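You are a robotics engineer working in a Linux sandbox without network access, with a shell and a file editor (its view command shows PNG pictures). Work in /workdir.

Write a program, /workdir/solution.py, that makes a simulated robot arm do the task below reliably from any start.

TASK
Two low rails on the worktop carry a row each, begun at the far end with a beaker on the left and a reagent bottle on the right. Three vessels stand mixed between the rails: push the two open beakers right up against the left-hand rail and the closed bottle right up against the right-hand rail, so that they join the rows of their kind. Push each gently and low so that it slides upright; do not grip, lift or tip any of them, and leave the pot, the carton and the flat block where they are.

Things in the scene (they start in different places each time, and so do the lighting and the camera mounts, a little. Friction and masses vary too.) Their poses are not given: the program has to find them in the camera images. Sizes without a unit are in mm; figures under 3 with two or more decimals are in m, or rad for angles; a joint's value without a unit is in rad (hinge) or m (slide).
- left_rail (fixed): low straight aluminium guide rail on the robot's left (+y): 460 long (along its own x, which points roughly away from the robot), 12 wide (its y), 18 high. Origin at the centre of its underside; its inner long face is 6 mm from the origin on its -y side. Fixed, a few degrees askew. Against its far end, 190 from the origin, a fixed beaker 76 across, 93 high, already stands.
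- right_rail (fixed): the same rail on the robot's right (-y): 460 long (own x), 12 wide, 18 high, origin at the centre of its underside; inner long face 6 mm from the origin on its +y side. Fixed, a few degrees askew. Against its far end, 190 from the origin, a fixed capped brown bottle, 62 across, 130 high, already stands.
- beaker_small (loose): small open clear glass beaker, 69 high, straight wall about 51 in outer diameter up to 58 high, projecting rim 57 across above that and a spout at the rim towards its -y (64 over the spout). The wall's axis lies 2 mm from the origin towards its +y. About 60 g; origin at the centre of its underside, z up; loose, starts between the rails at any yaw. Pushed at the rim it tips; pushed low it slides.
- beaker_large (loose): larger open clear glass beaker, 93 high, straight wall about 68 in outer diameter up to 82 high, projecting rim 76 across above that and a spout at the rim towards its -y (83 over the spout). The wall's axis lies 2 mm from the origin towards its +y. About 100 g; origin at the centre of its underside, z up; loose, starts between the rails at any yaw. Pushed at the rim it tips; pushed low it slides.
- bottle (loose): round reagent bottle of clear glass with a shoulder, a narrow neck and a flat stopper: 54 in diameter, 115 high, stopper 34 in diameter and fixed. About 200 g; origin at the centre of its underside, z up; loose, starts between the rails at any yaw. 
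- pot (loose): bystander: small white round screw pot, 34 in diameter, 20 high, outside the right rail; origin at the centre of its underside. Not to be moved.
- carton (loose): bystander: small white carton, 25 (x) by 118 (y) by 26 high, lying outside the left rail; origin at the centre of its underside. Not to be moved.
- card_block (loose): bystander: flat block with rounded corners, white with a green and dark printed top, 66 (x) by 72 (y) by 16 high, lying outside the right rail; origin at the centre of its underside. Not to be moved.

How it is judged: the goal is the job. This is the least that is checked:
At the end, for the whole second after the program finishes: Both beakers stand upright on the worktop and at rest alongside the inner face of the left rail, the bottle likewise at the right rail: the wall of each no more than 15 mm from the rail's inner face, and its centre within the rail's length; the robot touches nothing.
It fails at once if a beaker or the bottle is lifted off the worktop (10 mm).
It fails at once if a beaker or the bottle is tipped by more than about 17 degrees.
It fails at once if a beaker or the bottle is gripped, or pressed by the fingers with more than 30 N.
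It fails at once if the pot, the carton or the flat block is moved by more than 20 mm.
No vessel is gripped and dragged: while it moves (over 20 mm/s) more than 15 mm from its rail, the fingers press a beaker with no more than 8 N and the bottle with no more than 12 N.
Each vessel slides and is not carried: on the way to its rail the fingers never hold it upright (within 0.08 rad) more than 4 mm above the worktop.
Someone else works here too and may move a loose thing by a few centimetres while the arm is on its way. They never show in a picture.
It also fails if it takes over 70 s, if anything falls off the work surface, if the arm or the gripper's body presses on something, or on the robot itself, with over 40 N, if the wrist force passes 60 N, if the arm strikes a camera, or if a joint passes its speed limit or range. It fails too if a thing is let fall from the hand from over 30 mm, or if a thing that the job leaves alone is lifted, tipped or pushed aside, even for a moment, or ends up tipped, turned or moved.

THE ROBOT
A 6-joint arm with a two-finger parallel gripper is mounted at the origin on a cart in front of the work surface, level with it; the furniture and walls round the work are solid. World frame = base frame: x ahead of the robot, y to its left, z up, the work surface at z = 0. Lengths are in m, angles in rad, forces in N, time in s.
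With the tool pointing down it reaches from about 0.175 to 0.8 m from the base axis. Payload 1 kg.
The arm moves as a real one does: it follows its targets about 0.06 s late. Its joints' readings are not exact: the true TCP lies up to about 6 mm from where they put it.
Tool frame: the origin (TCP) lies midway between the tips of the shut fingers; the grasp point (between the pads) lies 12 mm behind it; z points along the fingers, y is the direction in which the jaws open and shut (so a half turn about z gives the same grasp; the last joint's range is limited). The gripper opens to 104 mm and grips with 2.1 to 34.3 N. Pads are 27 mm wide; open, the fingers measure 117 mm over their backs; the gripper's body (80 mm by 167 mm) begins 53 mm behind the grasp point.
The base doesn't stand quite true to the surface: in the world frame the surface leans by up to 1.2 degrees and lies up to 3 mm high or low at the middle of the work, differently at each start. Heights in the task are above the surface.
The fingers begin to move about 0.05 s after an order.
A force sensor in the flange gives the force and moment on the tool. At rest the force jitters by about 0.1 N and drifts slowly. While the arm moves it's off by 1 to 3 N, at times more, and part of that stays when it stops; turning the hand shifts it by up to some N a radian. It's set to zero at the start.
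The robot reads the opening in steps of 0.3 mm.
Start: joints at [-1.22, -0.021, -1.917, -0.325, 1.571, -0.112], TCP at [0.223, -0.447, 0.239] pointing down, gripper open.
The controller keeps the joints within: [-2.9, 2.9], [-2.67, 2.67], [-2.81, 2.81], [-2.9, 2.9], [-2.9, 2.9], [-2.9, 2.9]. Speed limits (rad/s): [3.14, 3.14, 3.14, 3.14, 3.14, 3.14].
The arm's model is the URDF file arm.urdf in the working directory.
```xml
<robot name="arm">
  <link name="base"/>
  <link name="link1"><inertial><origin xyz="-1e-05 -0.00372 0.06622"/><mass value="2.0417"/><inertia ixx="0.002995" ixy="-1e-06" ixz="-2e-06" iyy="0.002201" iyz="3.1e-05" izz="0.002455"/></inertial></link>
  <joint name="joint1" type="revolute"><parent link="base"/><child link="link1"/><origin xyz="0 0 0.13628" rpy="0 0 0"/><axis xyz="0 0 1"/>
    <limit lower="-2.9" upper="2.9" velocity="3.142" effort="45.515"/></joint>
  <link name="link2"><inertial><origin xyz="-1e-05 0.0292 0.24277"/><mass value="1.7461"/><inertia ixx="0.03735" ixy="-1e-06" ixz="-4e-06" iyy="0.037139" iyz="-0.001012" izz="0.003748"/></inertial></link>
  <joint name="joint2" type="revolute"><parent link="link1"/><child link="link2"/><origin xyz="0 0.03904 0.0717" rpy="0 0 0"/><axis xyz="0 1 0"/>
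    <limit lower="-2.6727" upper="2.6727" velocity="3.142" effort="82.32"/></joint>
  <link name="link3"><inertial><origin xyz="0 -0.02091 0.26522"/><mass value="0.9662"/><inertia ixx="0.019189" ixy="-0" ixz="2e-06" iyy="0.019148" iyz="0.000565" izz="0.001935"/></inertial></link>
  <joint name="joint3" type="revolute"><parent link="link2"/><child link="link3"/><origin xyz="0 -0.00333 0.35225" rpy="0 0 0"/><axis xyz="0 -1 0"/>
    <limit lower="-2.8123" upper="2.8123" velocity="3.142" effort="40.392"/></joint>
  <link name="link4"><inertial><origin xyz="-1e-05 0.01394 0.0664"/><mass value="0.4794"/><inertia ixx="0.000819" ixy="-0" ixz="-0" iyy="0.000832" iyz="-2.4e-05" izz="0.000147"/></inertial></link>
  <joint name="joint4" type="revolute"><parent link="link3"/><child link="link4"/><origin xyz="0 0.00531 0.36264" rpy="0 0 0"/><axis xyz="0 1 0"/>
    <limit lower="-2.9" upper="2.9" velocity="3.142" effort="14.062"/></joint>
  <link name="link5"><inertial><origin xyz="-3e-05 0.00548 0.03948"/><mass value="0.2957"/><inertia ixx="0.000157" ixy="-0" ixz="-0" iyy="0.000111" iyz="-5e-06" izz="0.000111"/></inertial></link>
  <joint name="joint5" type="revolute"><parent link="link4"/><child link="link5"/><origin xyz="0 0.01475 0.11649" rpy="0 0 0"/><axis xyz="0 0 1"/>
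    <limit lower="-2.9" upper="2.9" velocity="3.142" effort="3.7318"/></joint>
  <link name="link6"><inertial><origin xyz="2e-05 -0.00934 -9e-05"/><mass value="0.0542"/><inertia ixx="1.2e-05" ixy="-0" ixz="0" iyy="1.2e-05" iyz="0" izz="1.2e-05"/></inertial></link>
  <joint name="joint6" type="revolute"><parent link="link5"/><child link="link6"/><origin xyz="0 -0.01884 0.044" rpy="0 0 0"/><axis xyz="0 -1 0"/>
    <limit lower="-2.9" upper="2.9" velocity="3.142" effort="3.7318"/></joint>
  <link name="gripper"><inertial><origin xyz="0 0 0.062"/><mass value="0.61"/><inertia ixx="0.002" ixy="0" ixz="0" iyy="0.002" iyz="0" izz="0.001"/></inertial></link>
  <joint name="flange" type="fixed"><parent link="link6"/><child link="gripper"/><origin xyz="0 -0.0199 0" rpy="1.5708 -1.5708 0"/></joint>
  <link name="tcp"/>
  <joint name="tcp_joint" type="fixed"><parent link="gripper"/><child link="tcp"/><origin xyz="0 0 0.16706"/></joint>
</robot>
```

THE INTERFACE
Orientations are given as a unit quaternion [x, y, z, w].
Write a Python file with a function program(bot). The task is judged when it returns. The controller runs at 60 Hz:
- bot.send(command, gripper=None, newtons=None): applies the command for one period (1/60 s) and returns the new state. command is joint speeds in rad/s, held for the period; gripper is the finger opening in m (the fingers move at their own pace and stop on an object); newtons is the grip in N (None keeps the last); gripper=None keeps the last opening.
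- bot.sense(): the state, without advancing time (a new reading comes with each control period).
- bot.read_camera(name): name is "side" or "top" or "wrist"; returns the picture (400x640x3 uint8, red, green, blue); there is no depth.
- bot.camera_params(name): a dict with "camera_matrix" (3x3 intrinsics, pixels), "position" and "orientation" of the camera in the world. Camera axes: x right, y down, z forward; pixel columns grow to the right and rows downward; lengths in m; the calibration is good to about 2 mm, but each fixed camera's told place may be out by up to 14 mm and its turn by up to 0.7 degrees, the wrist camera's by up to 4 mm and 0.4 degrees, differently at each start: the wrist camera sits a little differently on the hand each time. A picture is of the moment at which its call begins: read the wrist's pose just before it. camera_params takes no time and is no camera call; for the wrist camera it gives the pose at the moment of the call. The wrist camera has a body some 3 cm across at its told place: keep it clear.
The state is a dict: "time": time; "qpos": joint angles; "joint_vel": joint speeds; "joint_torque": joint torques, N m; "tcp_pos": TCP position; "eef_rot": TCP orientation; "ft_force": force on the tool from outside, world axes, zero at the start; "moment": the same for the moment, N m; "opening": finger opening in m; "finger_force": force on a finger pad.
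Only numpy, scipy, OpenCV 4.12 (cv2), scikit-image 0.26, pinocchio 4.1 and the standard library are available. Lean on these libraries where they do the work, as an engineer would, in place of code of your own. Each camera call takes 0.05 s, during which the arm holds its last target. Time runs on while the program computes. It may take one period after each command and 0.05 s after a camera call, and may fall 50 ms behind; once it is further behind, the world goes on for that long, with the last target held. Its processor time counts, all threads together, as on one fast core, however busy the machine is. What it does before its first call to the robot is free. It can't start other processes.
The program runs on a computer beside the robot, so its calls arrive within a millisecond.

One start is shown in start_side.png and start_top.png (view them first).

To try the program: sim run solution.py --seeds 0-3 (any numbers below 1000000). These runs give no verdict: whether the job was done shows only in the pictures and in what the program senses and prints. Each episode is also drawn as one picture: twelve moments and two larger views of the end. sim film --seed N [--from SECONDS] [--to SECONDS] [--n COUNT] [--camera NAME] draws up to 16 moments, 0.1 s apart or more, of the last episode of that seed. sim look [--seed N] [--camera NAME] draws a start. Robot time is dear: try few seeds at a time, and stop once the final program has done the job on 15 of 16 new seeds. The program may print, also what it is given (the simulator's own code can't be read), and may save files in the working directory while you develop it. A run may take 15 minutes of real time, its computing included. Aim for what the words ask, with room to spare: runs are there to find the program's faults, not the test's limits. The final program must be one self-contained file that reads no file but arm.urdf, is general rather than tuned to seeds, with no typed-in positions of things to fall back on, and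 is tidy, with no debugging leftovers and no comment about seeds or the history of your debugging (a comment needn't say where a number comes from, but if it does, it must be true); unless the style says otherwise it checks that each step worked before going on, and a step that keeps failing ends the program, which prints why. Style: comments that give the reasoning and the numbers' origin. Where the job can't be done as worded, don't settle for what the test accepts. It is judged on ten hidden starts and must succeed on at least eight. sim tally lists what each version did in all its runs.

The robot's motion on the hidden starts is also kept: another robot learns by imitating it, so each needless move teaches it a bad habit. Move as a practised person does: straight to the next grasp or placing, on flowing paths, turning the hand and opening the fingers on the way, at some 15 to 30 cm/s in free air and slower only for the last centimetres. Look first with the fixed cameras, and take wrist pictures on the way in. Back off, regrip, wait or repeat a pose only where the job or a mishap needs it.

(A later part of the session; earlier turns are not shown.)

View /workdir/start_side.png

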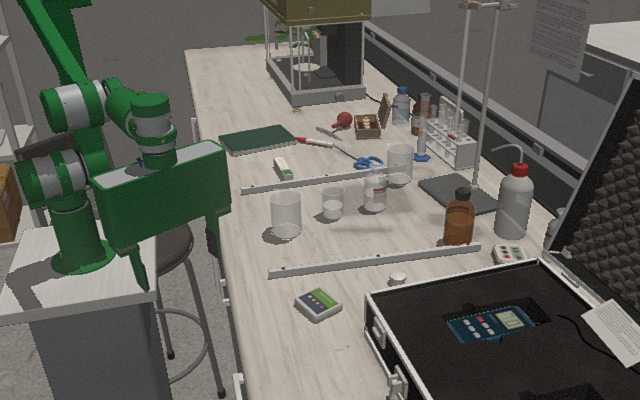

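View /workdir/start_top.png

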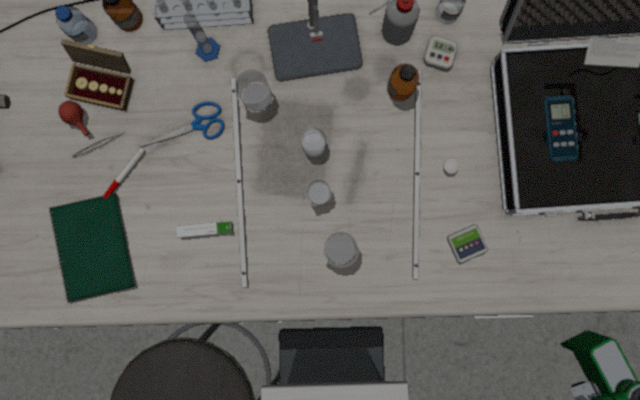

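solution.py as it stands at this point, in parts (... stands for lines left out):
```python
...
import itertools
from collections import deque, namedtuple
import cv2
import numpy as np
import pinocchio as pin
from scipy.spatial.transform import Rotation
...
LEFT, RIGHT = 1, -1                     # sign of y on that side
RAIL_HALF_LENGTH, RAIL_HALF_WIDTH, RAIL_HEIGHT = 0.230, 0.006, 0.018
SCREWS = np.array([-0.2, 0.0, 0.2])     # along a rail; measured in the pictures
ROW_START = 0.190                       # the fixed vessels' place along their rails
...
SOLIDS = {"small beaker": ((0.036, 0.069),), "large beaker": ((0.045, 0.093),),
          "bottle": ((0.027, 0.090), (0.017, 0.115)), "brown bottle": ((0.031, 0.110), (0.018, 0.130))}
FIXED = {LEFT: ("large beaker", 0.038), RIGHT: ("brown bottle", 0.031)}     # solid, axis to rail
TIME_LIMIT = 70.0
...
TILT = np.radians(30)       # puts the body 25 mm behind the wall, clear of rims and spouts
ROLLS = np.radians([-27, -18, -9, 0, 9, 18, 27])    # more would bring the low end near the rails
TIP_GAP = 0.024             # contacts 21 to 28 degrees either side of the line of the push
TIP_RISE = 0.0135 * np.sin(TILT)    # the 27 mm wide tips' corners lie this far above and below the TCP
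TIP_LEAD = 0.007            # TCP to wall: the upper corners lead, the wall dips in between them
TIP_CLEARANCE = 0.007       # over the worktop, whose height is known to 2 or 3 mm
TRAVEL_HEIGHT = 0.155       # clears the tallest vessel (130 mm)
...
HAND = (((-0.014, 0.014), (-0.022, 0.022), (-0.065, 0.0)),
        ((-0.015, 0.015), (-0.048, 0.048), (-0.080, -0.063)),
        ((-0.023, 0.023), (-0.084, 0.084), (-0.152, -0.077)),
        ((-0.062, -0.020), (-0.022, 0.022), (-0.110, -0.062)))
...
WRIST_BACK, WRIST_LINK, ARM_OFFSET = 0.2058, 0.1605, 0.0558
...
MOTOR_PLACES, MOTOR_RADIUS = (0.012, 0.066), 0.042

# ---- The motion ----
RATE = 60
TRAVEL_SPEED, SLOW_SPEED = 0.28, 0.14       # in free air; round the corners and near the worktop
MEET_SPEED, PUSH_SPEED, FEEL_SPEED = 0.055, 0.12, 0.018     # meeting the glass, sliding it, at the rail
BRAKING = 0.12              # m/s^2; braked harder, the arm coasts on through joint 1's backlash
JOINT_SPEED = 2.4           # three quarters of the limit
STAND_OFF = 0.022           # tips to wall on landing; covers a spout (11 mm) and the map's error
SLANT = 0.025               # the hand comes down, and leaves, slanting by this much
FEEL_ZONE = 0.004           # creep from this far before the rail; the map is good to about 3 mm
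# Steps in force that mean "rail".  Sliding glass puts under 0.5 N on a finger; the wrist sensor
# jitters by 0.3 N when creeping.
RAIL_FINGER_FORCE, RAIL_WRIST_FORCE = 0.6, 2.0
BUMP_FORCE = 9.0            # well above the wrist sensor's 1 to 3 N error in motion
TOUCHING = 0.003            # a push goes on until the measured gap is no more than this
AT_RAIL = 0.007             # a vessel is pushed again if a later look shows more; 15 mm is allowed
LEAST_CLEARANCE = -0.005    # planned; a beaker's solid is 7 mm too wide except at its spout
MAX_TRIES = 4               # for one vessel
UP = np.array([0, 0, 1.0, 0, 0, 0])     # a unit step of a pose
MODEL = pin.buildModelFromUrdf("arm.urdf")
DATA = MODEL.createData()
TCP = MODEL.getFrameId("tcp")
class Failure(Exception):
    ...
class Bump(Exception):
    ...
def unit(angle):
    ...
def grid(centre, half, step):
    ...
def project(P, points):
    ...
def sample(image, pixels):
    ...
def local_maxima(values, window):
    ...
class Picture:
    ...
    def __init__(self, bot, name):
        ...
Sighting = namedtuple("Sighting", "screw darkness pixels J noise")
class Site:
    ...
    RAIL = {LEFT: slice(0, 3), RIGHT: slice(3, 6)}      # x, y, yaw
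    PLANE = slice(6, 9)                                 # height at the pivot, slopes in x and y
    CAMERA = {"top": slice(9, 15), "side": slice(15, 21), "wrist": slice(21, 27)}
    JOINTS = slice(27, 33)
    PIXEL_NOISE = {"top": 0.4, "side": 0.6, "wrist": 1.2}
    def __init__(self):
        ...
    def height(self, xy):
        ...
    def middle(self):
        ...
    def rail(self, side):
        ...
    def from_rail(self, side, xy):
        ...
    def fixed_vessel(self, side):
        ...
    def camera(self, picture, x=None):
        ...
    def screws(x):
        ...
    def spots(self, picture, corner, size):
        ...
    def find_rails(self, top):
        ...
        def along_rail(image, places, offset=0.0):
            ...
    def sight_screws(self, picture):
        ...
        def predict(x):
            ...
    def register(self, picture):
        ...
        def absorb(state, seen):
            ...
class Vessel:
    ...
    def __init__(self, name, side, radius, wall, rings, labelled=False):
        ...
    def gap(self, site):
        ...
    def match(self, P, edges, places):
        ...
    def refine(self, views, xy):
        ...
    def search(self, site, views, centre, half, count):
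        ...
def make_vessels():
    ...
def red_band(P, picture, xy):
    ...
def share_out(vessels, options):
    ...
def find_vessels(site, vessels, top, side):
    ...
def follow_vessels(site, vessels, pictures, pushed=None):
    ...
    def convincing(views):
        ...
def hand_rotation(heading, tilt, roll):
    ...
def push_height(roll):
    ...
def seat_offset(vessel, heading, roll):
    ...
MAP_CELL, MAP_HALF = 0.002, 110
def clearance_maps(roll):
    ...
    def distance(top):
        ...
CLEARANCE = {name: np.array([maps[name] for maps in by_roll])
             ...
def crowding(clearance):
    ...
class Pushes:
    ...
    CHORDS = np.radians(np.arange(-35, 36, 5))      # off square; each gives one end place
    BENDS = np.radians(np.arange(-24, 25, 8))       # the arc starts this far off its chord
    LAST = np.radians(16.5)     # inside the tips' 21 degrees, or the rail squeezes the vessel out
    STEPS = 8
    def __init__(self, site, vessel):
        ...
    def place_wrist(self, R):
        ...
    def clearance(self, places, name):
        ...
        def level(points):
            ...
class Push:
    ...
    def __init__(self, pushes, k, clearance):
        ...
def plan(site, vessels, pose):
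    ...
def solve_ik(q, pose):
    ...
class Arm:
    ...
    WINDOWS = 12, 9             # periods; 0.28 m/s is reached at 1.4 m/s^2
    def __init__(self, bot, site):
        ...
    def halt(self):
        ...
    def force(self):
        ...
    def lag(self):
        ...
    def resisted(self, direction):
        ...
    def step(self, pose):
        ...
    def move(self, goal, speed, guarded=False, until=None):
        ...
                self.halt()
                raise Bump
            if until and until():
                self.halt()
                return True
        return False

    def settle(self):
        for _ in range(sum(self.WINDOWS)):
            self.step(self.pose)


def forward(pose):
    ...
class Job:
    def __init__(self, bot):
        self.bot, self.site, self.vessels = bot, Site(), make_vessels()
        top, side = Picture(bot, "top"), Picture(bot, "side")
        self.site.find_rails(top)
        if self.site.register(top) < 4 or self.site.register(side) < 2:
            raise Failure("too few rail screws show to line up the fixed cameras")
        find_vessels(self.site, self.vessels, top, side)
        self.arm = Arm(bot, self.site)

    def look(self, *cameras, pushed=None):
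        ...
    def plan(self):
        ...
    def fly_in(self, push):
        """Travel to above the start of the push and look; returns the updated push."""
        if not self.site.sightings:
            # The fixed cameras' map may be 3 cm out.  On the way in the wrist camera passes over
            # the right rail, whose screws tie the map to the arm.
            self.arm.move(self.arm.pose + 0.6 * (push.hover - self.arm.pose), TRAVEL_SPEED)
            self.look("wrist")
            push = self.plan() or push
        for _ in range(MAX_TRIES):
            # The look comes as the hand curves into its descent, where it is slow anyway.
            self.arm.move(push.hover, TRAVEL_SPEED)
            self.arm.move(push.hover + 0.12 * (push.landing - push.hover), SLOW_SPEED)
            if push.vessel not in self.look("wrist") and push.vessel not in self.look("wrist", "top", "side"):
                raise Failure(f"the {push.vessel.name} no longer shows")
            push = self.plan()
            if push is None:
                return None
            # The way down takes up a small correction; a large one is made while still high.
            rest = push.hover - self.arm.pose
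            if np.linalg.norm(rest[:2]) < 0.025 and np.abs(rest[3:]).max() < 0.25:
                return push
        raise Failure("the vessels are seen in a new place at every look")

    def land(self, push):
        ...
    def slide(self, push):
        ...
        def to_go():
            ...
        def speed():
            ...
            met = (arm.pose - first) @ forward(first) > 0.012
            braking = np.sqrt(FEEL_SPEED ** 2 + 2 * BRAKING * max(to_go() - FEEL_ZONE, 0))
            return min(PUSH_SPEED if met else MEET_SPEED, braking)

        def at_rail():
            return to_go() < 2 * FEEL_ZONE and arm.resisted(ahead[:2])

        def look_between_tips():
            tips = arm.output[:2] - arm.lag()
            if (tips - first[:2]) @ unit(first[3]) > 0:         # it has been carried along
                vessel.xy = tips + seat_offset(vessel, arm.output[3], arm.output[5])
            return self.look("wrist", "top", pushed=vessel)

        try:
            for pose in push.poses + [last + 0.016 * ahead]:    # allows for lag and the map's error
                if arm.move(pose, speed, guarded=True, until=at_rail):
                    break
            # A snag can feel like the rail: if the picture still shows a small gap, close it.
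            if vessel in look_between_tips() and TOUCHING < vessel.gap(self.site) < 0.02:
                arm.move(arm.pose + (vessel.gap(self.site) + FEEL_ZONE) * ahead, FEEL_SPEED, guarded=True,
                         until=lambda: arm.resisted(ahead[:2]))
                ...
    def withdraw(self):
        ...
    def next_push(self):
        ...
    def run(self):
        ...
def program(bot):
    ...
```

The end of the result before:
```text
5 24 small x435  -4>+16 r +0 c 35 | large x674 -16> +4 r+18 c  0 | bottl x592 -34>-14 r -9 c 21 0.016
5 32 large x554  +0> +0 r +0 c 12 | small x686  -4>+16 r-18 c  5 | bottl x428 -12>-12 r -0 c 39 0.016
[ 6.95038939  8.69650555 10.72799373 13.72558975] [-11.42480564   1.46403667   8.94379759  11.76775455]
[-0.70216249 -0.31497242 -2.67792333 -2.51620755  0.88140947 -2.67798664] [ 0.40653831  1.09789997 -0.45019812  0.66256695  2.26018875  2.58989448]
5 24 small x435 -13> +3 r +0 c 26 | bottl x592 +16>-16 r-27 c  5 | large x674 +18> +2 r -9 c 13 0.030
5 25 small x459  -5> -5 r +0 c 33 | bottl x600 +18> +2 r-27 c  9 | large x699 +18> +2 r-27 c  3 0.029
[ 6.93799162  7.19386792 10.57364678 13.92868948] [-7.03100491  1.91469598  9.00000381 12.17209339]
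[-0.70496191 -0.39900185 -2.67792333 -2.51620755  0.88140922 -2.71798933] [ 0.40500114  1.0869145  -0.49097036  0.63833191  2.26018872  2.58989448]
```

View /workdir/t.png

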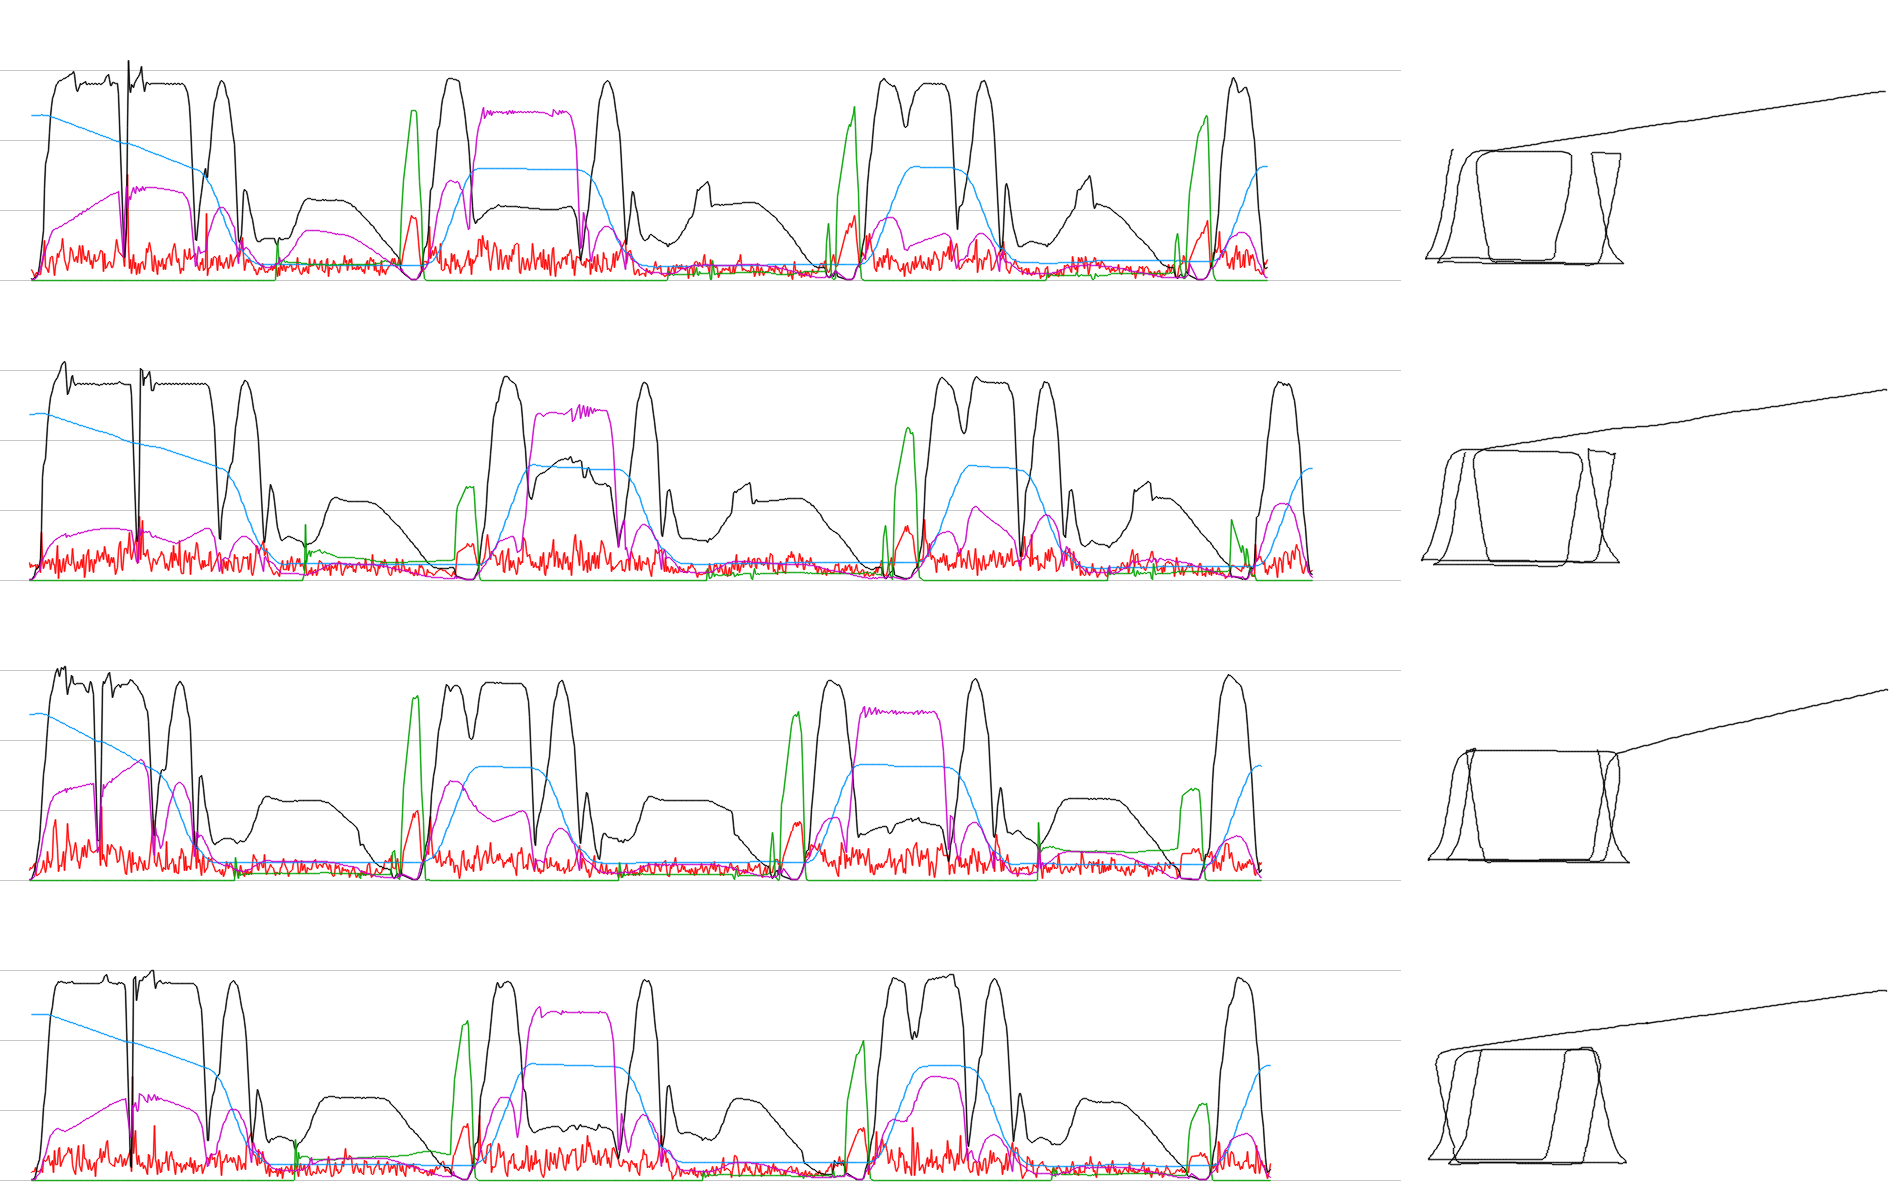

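```bash
cd /workdir; python - <<'E'
s=open('solution.py').read()
def rep(a,b):
    global s
    assert a in s,a
    s=s.replace(a,b)
rep('''        self.arm = Arm(bot, self.site)
''','''        # The fixed cameras' map may be 3 cm out; a screw in the wrist picture ties it to the arm.
        self.look("wrist")
        self.arm = Arm(bot, self.site)
''')
rep('''            # The fixed cameras' map may be 3 cm out.  On the way in the wrist camera passes over
            # the right rail, whose screws tie the map to the arm.
''','''            # No screw showed from the start pose: look again when passing over the right rail.
''')
rep("JOINT_SPEED = 2.4           # three quarters of the limit","JOINT_SPEED = 2.55          # four fifths of the limit")
rep('''    def settle(self):''','''    def ease(self, direction):
        """Take the target back 2 mm at once, past the running means: the arm follows late and
        would otherwise go on pressing."""
        for _ in range(3):
            self.output = self.output - np.r_[direction * 0.002 / 3, np.zeros(10)]
            self.halt()
            self.step(self.pose)

    def settle(self):''')
rep('''        def look_between_tips():
            tips = arm.output[:2] - arm.lag()
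''','''        def ease_and_look():
            tips = arm.output[:2] - arm.lag()
''')
rep('''arm.output[5])
''','''arm.output[5])
            arm.ease(unit(arm.pose[3]))
''')
rep("look_between_tips","ease_and_look")
rep("(vessel.gap(self.site) + FEEL_ZONE) * ahead, FEEL_SPEED, guarded=True,\n                         until","(vessel.gap(self.site) + 2 * FEEL_ZONE) * ahead, FEEL_SPEED,\n                         guarded=True, until")
open('solution.py','w').write(s)
E
cat solution.py hooks.py > dev.py; for s in 12 15 16 20 25 35; do sim run dev.py --seeds $s; done
```

```text
seed 12: ran (19.46 s, 0.28 s of it while the program computed)
  peaks (forces smoothed over 0.04 s; joint_speed as a share of its limit): {'wrist_N': 3.52, 'joint_speed': 0.85}
  printed:
     0.42  look w map [ 7 -4] s?[0 0] g141 l?[0 0] g124 b?[0 0] g193
     2.33  look w map [-1 -2] s[ 0 -3] g144 l[5 0] g123 b[ 3 -1] g192
     2.92  look w map [1 0] s[0 2] g142 l?[0 0] g123 b[1 1] g193
     2.92 PUSH small beaker [444.  33.] +15>+15 r-18 c 32
     5.61  look w+t map [-1 -1] s[1 1] g-2 l[0 0] g123 b[0 0] g193
     5.61  stop at +0.2 mm; dz +0.4 finger 1.5 screws 5
     8.07  look w map [0 0] s?[0 0] g-2 l[ 2 -4] g127 b[-1 -3] g190
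     8.68  look w map [0 0] s?[0 0] g-2 l[1 1] g126 b[-1  1] g191
     8.68 PUSH bottle [566.  33.]  +8> -8 r-27 c 20
    11.79  look w+t map [-1 -1] s[0 0] g-1 l[0 0] g126 b[0 2] g-2
    11.79  stop at +2.5 mm; dz -3.5 finger 1.9 screws 6
    14.01  look w map [0 0] s?[0 0] g-1 l[-7  4] g123 b?[0 0] g-2
    14.62  look w map [0 0] s?[0 0] g-1 l[2 0] g122 b?[0 0] g-2
    14.62 PUSH large beaker [670.  32.] +13> -3 r -9 c 27
    17.02  look w+t map [-1  0] s[0 0] g-2 l[2 1] g-0 b[0 0] g-2
    17.02  stop at -0.6 mm; dz +0.2 finger 1.2 screws 8
    18.16  look w+t+s map [0 0] s[0 0] g-2 l[0 0] g-0 b[0 0] g-2
    Done. Gaps to the rails: small beaker 0 mm, large beaker 0 mm, bottle 0 mm
    log 440169
seed 12 drawn, picture: /workdir/pics/film_15_12.png
1 run
seed 15: ran (18.59 s, 0.28 s of it while the program computed)
  peaks (forces smoothed over 0.04 s; joint_speed as a share of its limit): {'wrist_N': 2.56, 'joint_speed': 0.85}
  printed:
     0.42  look w map [ 6 -2] s?[0 0] g202 l?[0 0] g124 b?[0 0] g186
     2.14  look w map [0 0] s[-7 -6] g208 l?[0 0] g124 b?[0 0] g186
     2.74  look w map [0 0] s[ 0 -2] g210 l[ -8 -10] g134 b?[0 0] g186
     2.74 PUSH small beaker [433. -31.] +21>-11 r-18 c 30
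     5.71  look w+t map [-4 -5] s[0 4] g-1 l[ 6 10] g123 b[0 0] g186
     5.71  stop at -3.6 mm; dz +0.1 finger 1.1 screws 3
     7.33  look w map [0 0] s[0 0] g-0 l[ 2 -2] g126 b[1 0] g186
     7.94  look w map [0 0] s?[0 0] g-0 l[0 1] g125 b[-4  1] g187
     7.94 PUSH large beaker [554.  34.] +28>+12 r -9 c 10
    10.39  look w+t map [0 0] s[0 0] g-0 l[-3  1] g1 b[0 0] g187
    10.39  stop at -2.7 mm; dz +1.9 finger 0.9 screws 7
    12.44  look w map [0 0] s?[0 0] g-0 l?[0 0] g1 b[5 2] g189
    13.07  look w map [0 0] s?[0 0] g-0 l?[0 0] g1 b[1 1] g190
    13.07 PUSH bottle [687.  24.] -26> +6 r -0 c  1
    16.14  look w+t map [1 0] s[0 0] g-0 l[0 0] g1 b[1 2] g1
    16.14  stop at +1.0 mm; dz +3.0 finger 1.1 screws 8
    17.29  look w+t+s map [0 0] s[0 0] g-0 l[0 0] g1 b[0 0] g1
    Done. Gaps to the rails: small beaker 0 mm, large beaker 1 mm, bottle 1 mm
    log 460892
seed 15 drawn, picture: /workdir/pics/film_16_15.png
1 run
seed 16: ran (19.02 s, 0.31 s of it while the program computed)
  peaks (forces smoothed over 0.04 s; joint_speed as a share of its limit): {'wrist_N': 2.77, 'joint_speed': 0.85}; upsets: ['beaker_small was moved 20 mm at 1.7 s']
  printed:
     0.46  look w map [2 8] s?[0 0] g185 l?[0 0] g162 b?[0 0] g152
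     2.17  look w map [0 0] s[ 23 -11] g195 l[ 8 -6] g167 b[ 9 -4] g147
     2.48  look w map [ 2 -2] s[-5  5] g191 l[-4  5] g163 b[-6  5] g152
     3.08  look w map [0 0] s[1 1] g190 l[1 1] g162 b[1 0] g152
     3.08 PUSH small beaker [468. -31.] +10>+10 r-27 c 22
     6.11  look w+t map [-1 -1] s[-1  1] g-2 l[0 0] g161 b[0 0] g152
     6.11  stop at +0.8 mm; dz -1.1 finger 1.3 screws 5
     7.78  look w map [0 0] s?[0 0] g-2 l[-2  2] g159 b[-4  0] g152
     8.38  look w map [0 0] s?[0 0] g-2 l[ 0 -1] g160 b[0 0] g152
     8.38 PUSH large beaker [572. -15.] +23> +7 r-18 c 13
    11.14  look w+t map [0 0] s[0 0] g-2 l[-2  1] g-2 b[0 0] g152
    11.14  stop at +0.5 mm; dz +2.5 finger 1.5 screws 7
    13.26  look w map [0 1] s?[0 0] g-2 l?[0 0] g-1 b[2 2] g155
    13.88  look w map [0 0] s?[0 0] g-2 l?[0 0] g-1 b[0 1] g156
    13.88 PUSH bottle [675.  -7.] -18> -2 r +9 c 14
    16.59  look w+t map [0 0] s[0 0] g-1 l[0 0] g-1 b[1 1] g0
    16.59  stop at +0.8 mm; dz +2.1 finger 1.4 screws 10
    17.73  look w+t+s map [0 0] s[0 0] g-1 l[0 0] g-1 b[0 0] g0
    Done. Gaps to the rails: small beaker 0 mm, large beaker 0 mm, bottle 0 mm
    log 453608
seed 16 drawn, picture: /workdir/pics/film_17_16.png
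1 run
seed 20: ran (18.17 s, 0.28 s of it while the program computed)
  peaks (forces smoothed over 0.04 s; joint_speed as a share of its limit): {'wrist_N': 3.03, 'joint_speed': 0.85}; upsets: ['beaker_small was moved 26 mm at 2.7 s']
  printed:
     0.42  look w map [2 7] s?[0 0] g149 l?[0 0] g137 b?[0 0] g134
     2.54  look w map [ 0 -3] s[ 4 -3] g152 l[4 0] g137 b[2 3] g137
     3.12  look w map [0 0] s[-21  16] g136 l[0 0] g137 b[0 0] g137
     3.12 PUSH bottle [446. -40.]  +5> +5 r-27 c 30
     5.59  look w+t map [-1  0] s[0 0] g136 l[0 0] g137 b[-2  0] g0
     5.59  stop at -0.2 mm; dz +1.4 finger 1.8 screws 4
     7.91  look w map [0 0] s[-1 -1] g137 l[ 1 -2] g139 b?[0 0] g0
     8.53  look w map [0 0] s[0 1] g136 l[0 0] g139 b?[0 0] g0
     8.53 PUSH large beaker [564.  10.] +15>+15 r -9 c 23
    10.99  look w+t map [2 0] s[0 0] g135 l[-3  1] g0 b[0 0] g-0
    10.99  stop at -1.8 mm; dz +1.1 finger 1.4 screws 5
    12.44  look w map [0 0] s[-5  0] g135 l[0 0] g0 b?[0 0] g-0
    13.06  look w map [0 0] s[0 0] g135 l?[0 0] g0 b?[0 0] g-0
    13.06 PUSH small beaker [664.  22.]  +0> +0 r -9 c 14
    15.74  look w+t map [0 0] s[ 0 -1] g-1 l[0 0] g0 b[0 0] g0
    15.74  stop at +2.1 mm; dz +2.6 finger 1.2 screws 8
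    16.88  look w+t+s map [0 0] s[0 0] g-1 l[0 0] g0 b[0 0] g0
    Done. Gaps to the rails: small beaker 0 mm, large beaker 0 mm, bottle 0 mm
    log 471720
seed 20 drawn, picture: /workdir/pics/film_18_20.png
1 run
seed 25: ran (18.42 s, 0.26 s of it while the program computed)
  peaks (forces smoothed over 0.04 s; joint_speed as a share of its limit): {'wrist_N': 3.21, 'joint_speed': 0.85}
  printed:
     0.41  look w map [6 0] s?[0 0] g122 l?[0 0] g128 b?[0 0] g136
     2.24  look w map [0 0] s[-3 -9] g131 l[ 0 -8] g136 b[ -2 -10] g126
     2.83  look w map [0 0] s[2 1] g130 l?[0 0] g136 b[2 0] g126
     2.83 PUSH small beaker [444.  23.]  -8> +8 r-18 c 26
     5.12  look w+t map [-1 -6] s[-2  5] g-1 l[0 0] g136 b[0 0] g126
     5.12  stop at -4.5 mm; dz +0.3 finger 1.7 screws 3
     7.59  look w map [1 0] s?[0 0] g-1 l[0 8] g128 b[ 1 10] g136
     8.18  look w map [0 0] s?[0 0] g-1 l[1 0] g128 b[0 0] g136
     8.18 PUSH bottle [561. -28.] +28>+12 r-27 c 10
    10.74  look w+t map [1 1] s[0 0] g-1 l[0 0] g128 b[-1  0] g-0
    10.74  stop at -0.2 mm; dz +2.8 finger 1.7 screws 6
    12.97  look w map [0 0] s?[0 0] g-1 l[-3 -3] g131 b?[0 0] g-0
    13.57  look w map [0 0] s?[0 0] g-1 l[0 0] g131 b?[0 0] g-0
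    13.57 PUSH large beaker [682.   5.]  -3>+13 r-18 c 16
    15.99  look w+t map [0 0] s[0 0] g-1 l[-1  0] g1 b[0 0] g-0
    15.99  stop at -1.3 mm; dz +3.1 finger 1.2 screws 8
    17.12  look w+t+s map [0 0] s[0 0] g-1 l[0 0] g1 b[0 0] g-0
    Done. Gaps to the rails: small beaker 0 mm, large beaker 1 mm, bottle 0 mm
    log 481631
seed 25 drawn, picture: /workdir/pics/film_19_25.png
1 run
seed 35: ran (19.74 s, 0.28 s of it while the program computed)
  peaks (forces smoothed over 0.04 s; joint_speed as a share of its limit): {'wrist_N': 3.75, 'joint_speed': 0.84}; upsets: ['beaker_small was moved 22 mm at 2.4 s']
  printed:
     0.42  look w map [ 2 -1] s?[0 0] g185 l?[0 0] g136 b?[0 0] g140
     2.09  look w map [ 2 -2] s[-1  1] g184 l[-3 -1] g137 b[-2  1] g141
     2.71  look w map [0 0] s?[0 0] g184 l[2 2] g135 b[1 0] g141
     2.71 PUSH large beaker [429.   2.] -18> -2 r -9 c 25
     5.28  look w+t map [ 1 -1] s[  3 -23] g207 l[-3  3] g-1 b[0 0] g140
     5.28  stop at -2.5 mm; dz +2.8 finger 1.5 screws 3
     7.72  look w map [1 1] s[3 2] g205 l?[0 0] g-0 b[2 1] g141
     8.34  look w map [0 0] s[ 0 -1] g206 l?[0 0] g-0 b[0 0] g141
     8.34 PUSH bottle [565. -27.] +28>+12 r -9 c 33
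    11.07  look w+t map [0 0] s[0 0] g206 l[0 0] g-0 b[0 2] g0
    11.07  stop at +1.3 mm; dz +2.3 finger 1.8 screws 5
    13.28  look w map [0 0] s[-1  0] g206 l?[0 0] g-0 b?[0 0] g0
    13.88  look w map [0 0] s[1 0] g206 l?[0 0] g-0 b?[0 0] g0
    13.88 PUSH small beaker [695. -44.] -13> +3 r-18 c  9
    17.31  look w+t map [0 0] s[0 0] g-1 l[0 0] g-1 b[0 0] g0
    17.31  stop at +1.3 mm; dz +1.9 finger 1.6 screws 7
    18.44  look w+t+s map [0 0] s[0 0] g-1 l[0 0] g-1 b[0 0] g0
    Done. Gaps to the rails: small beaker 0 mm, large beaker 0 mm, bottle 0 mm
    log 480117
seed 35 drawn, picture: /workdir/pics/film_20_35.png
1 run
```

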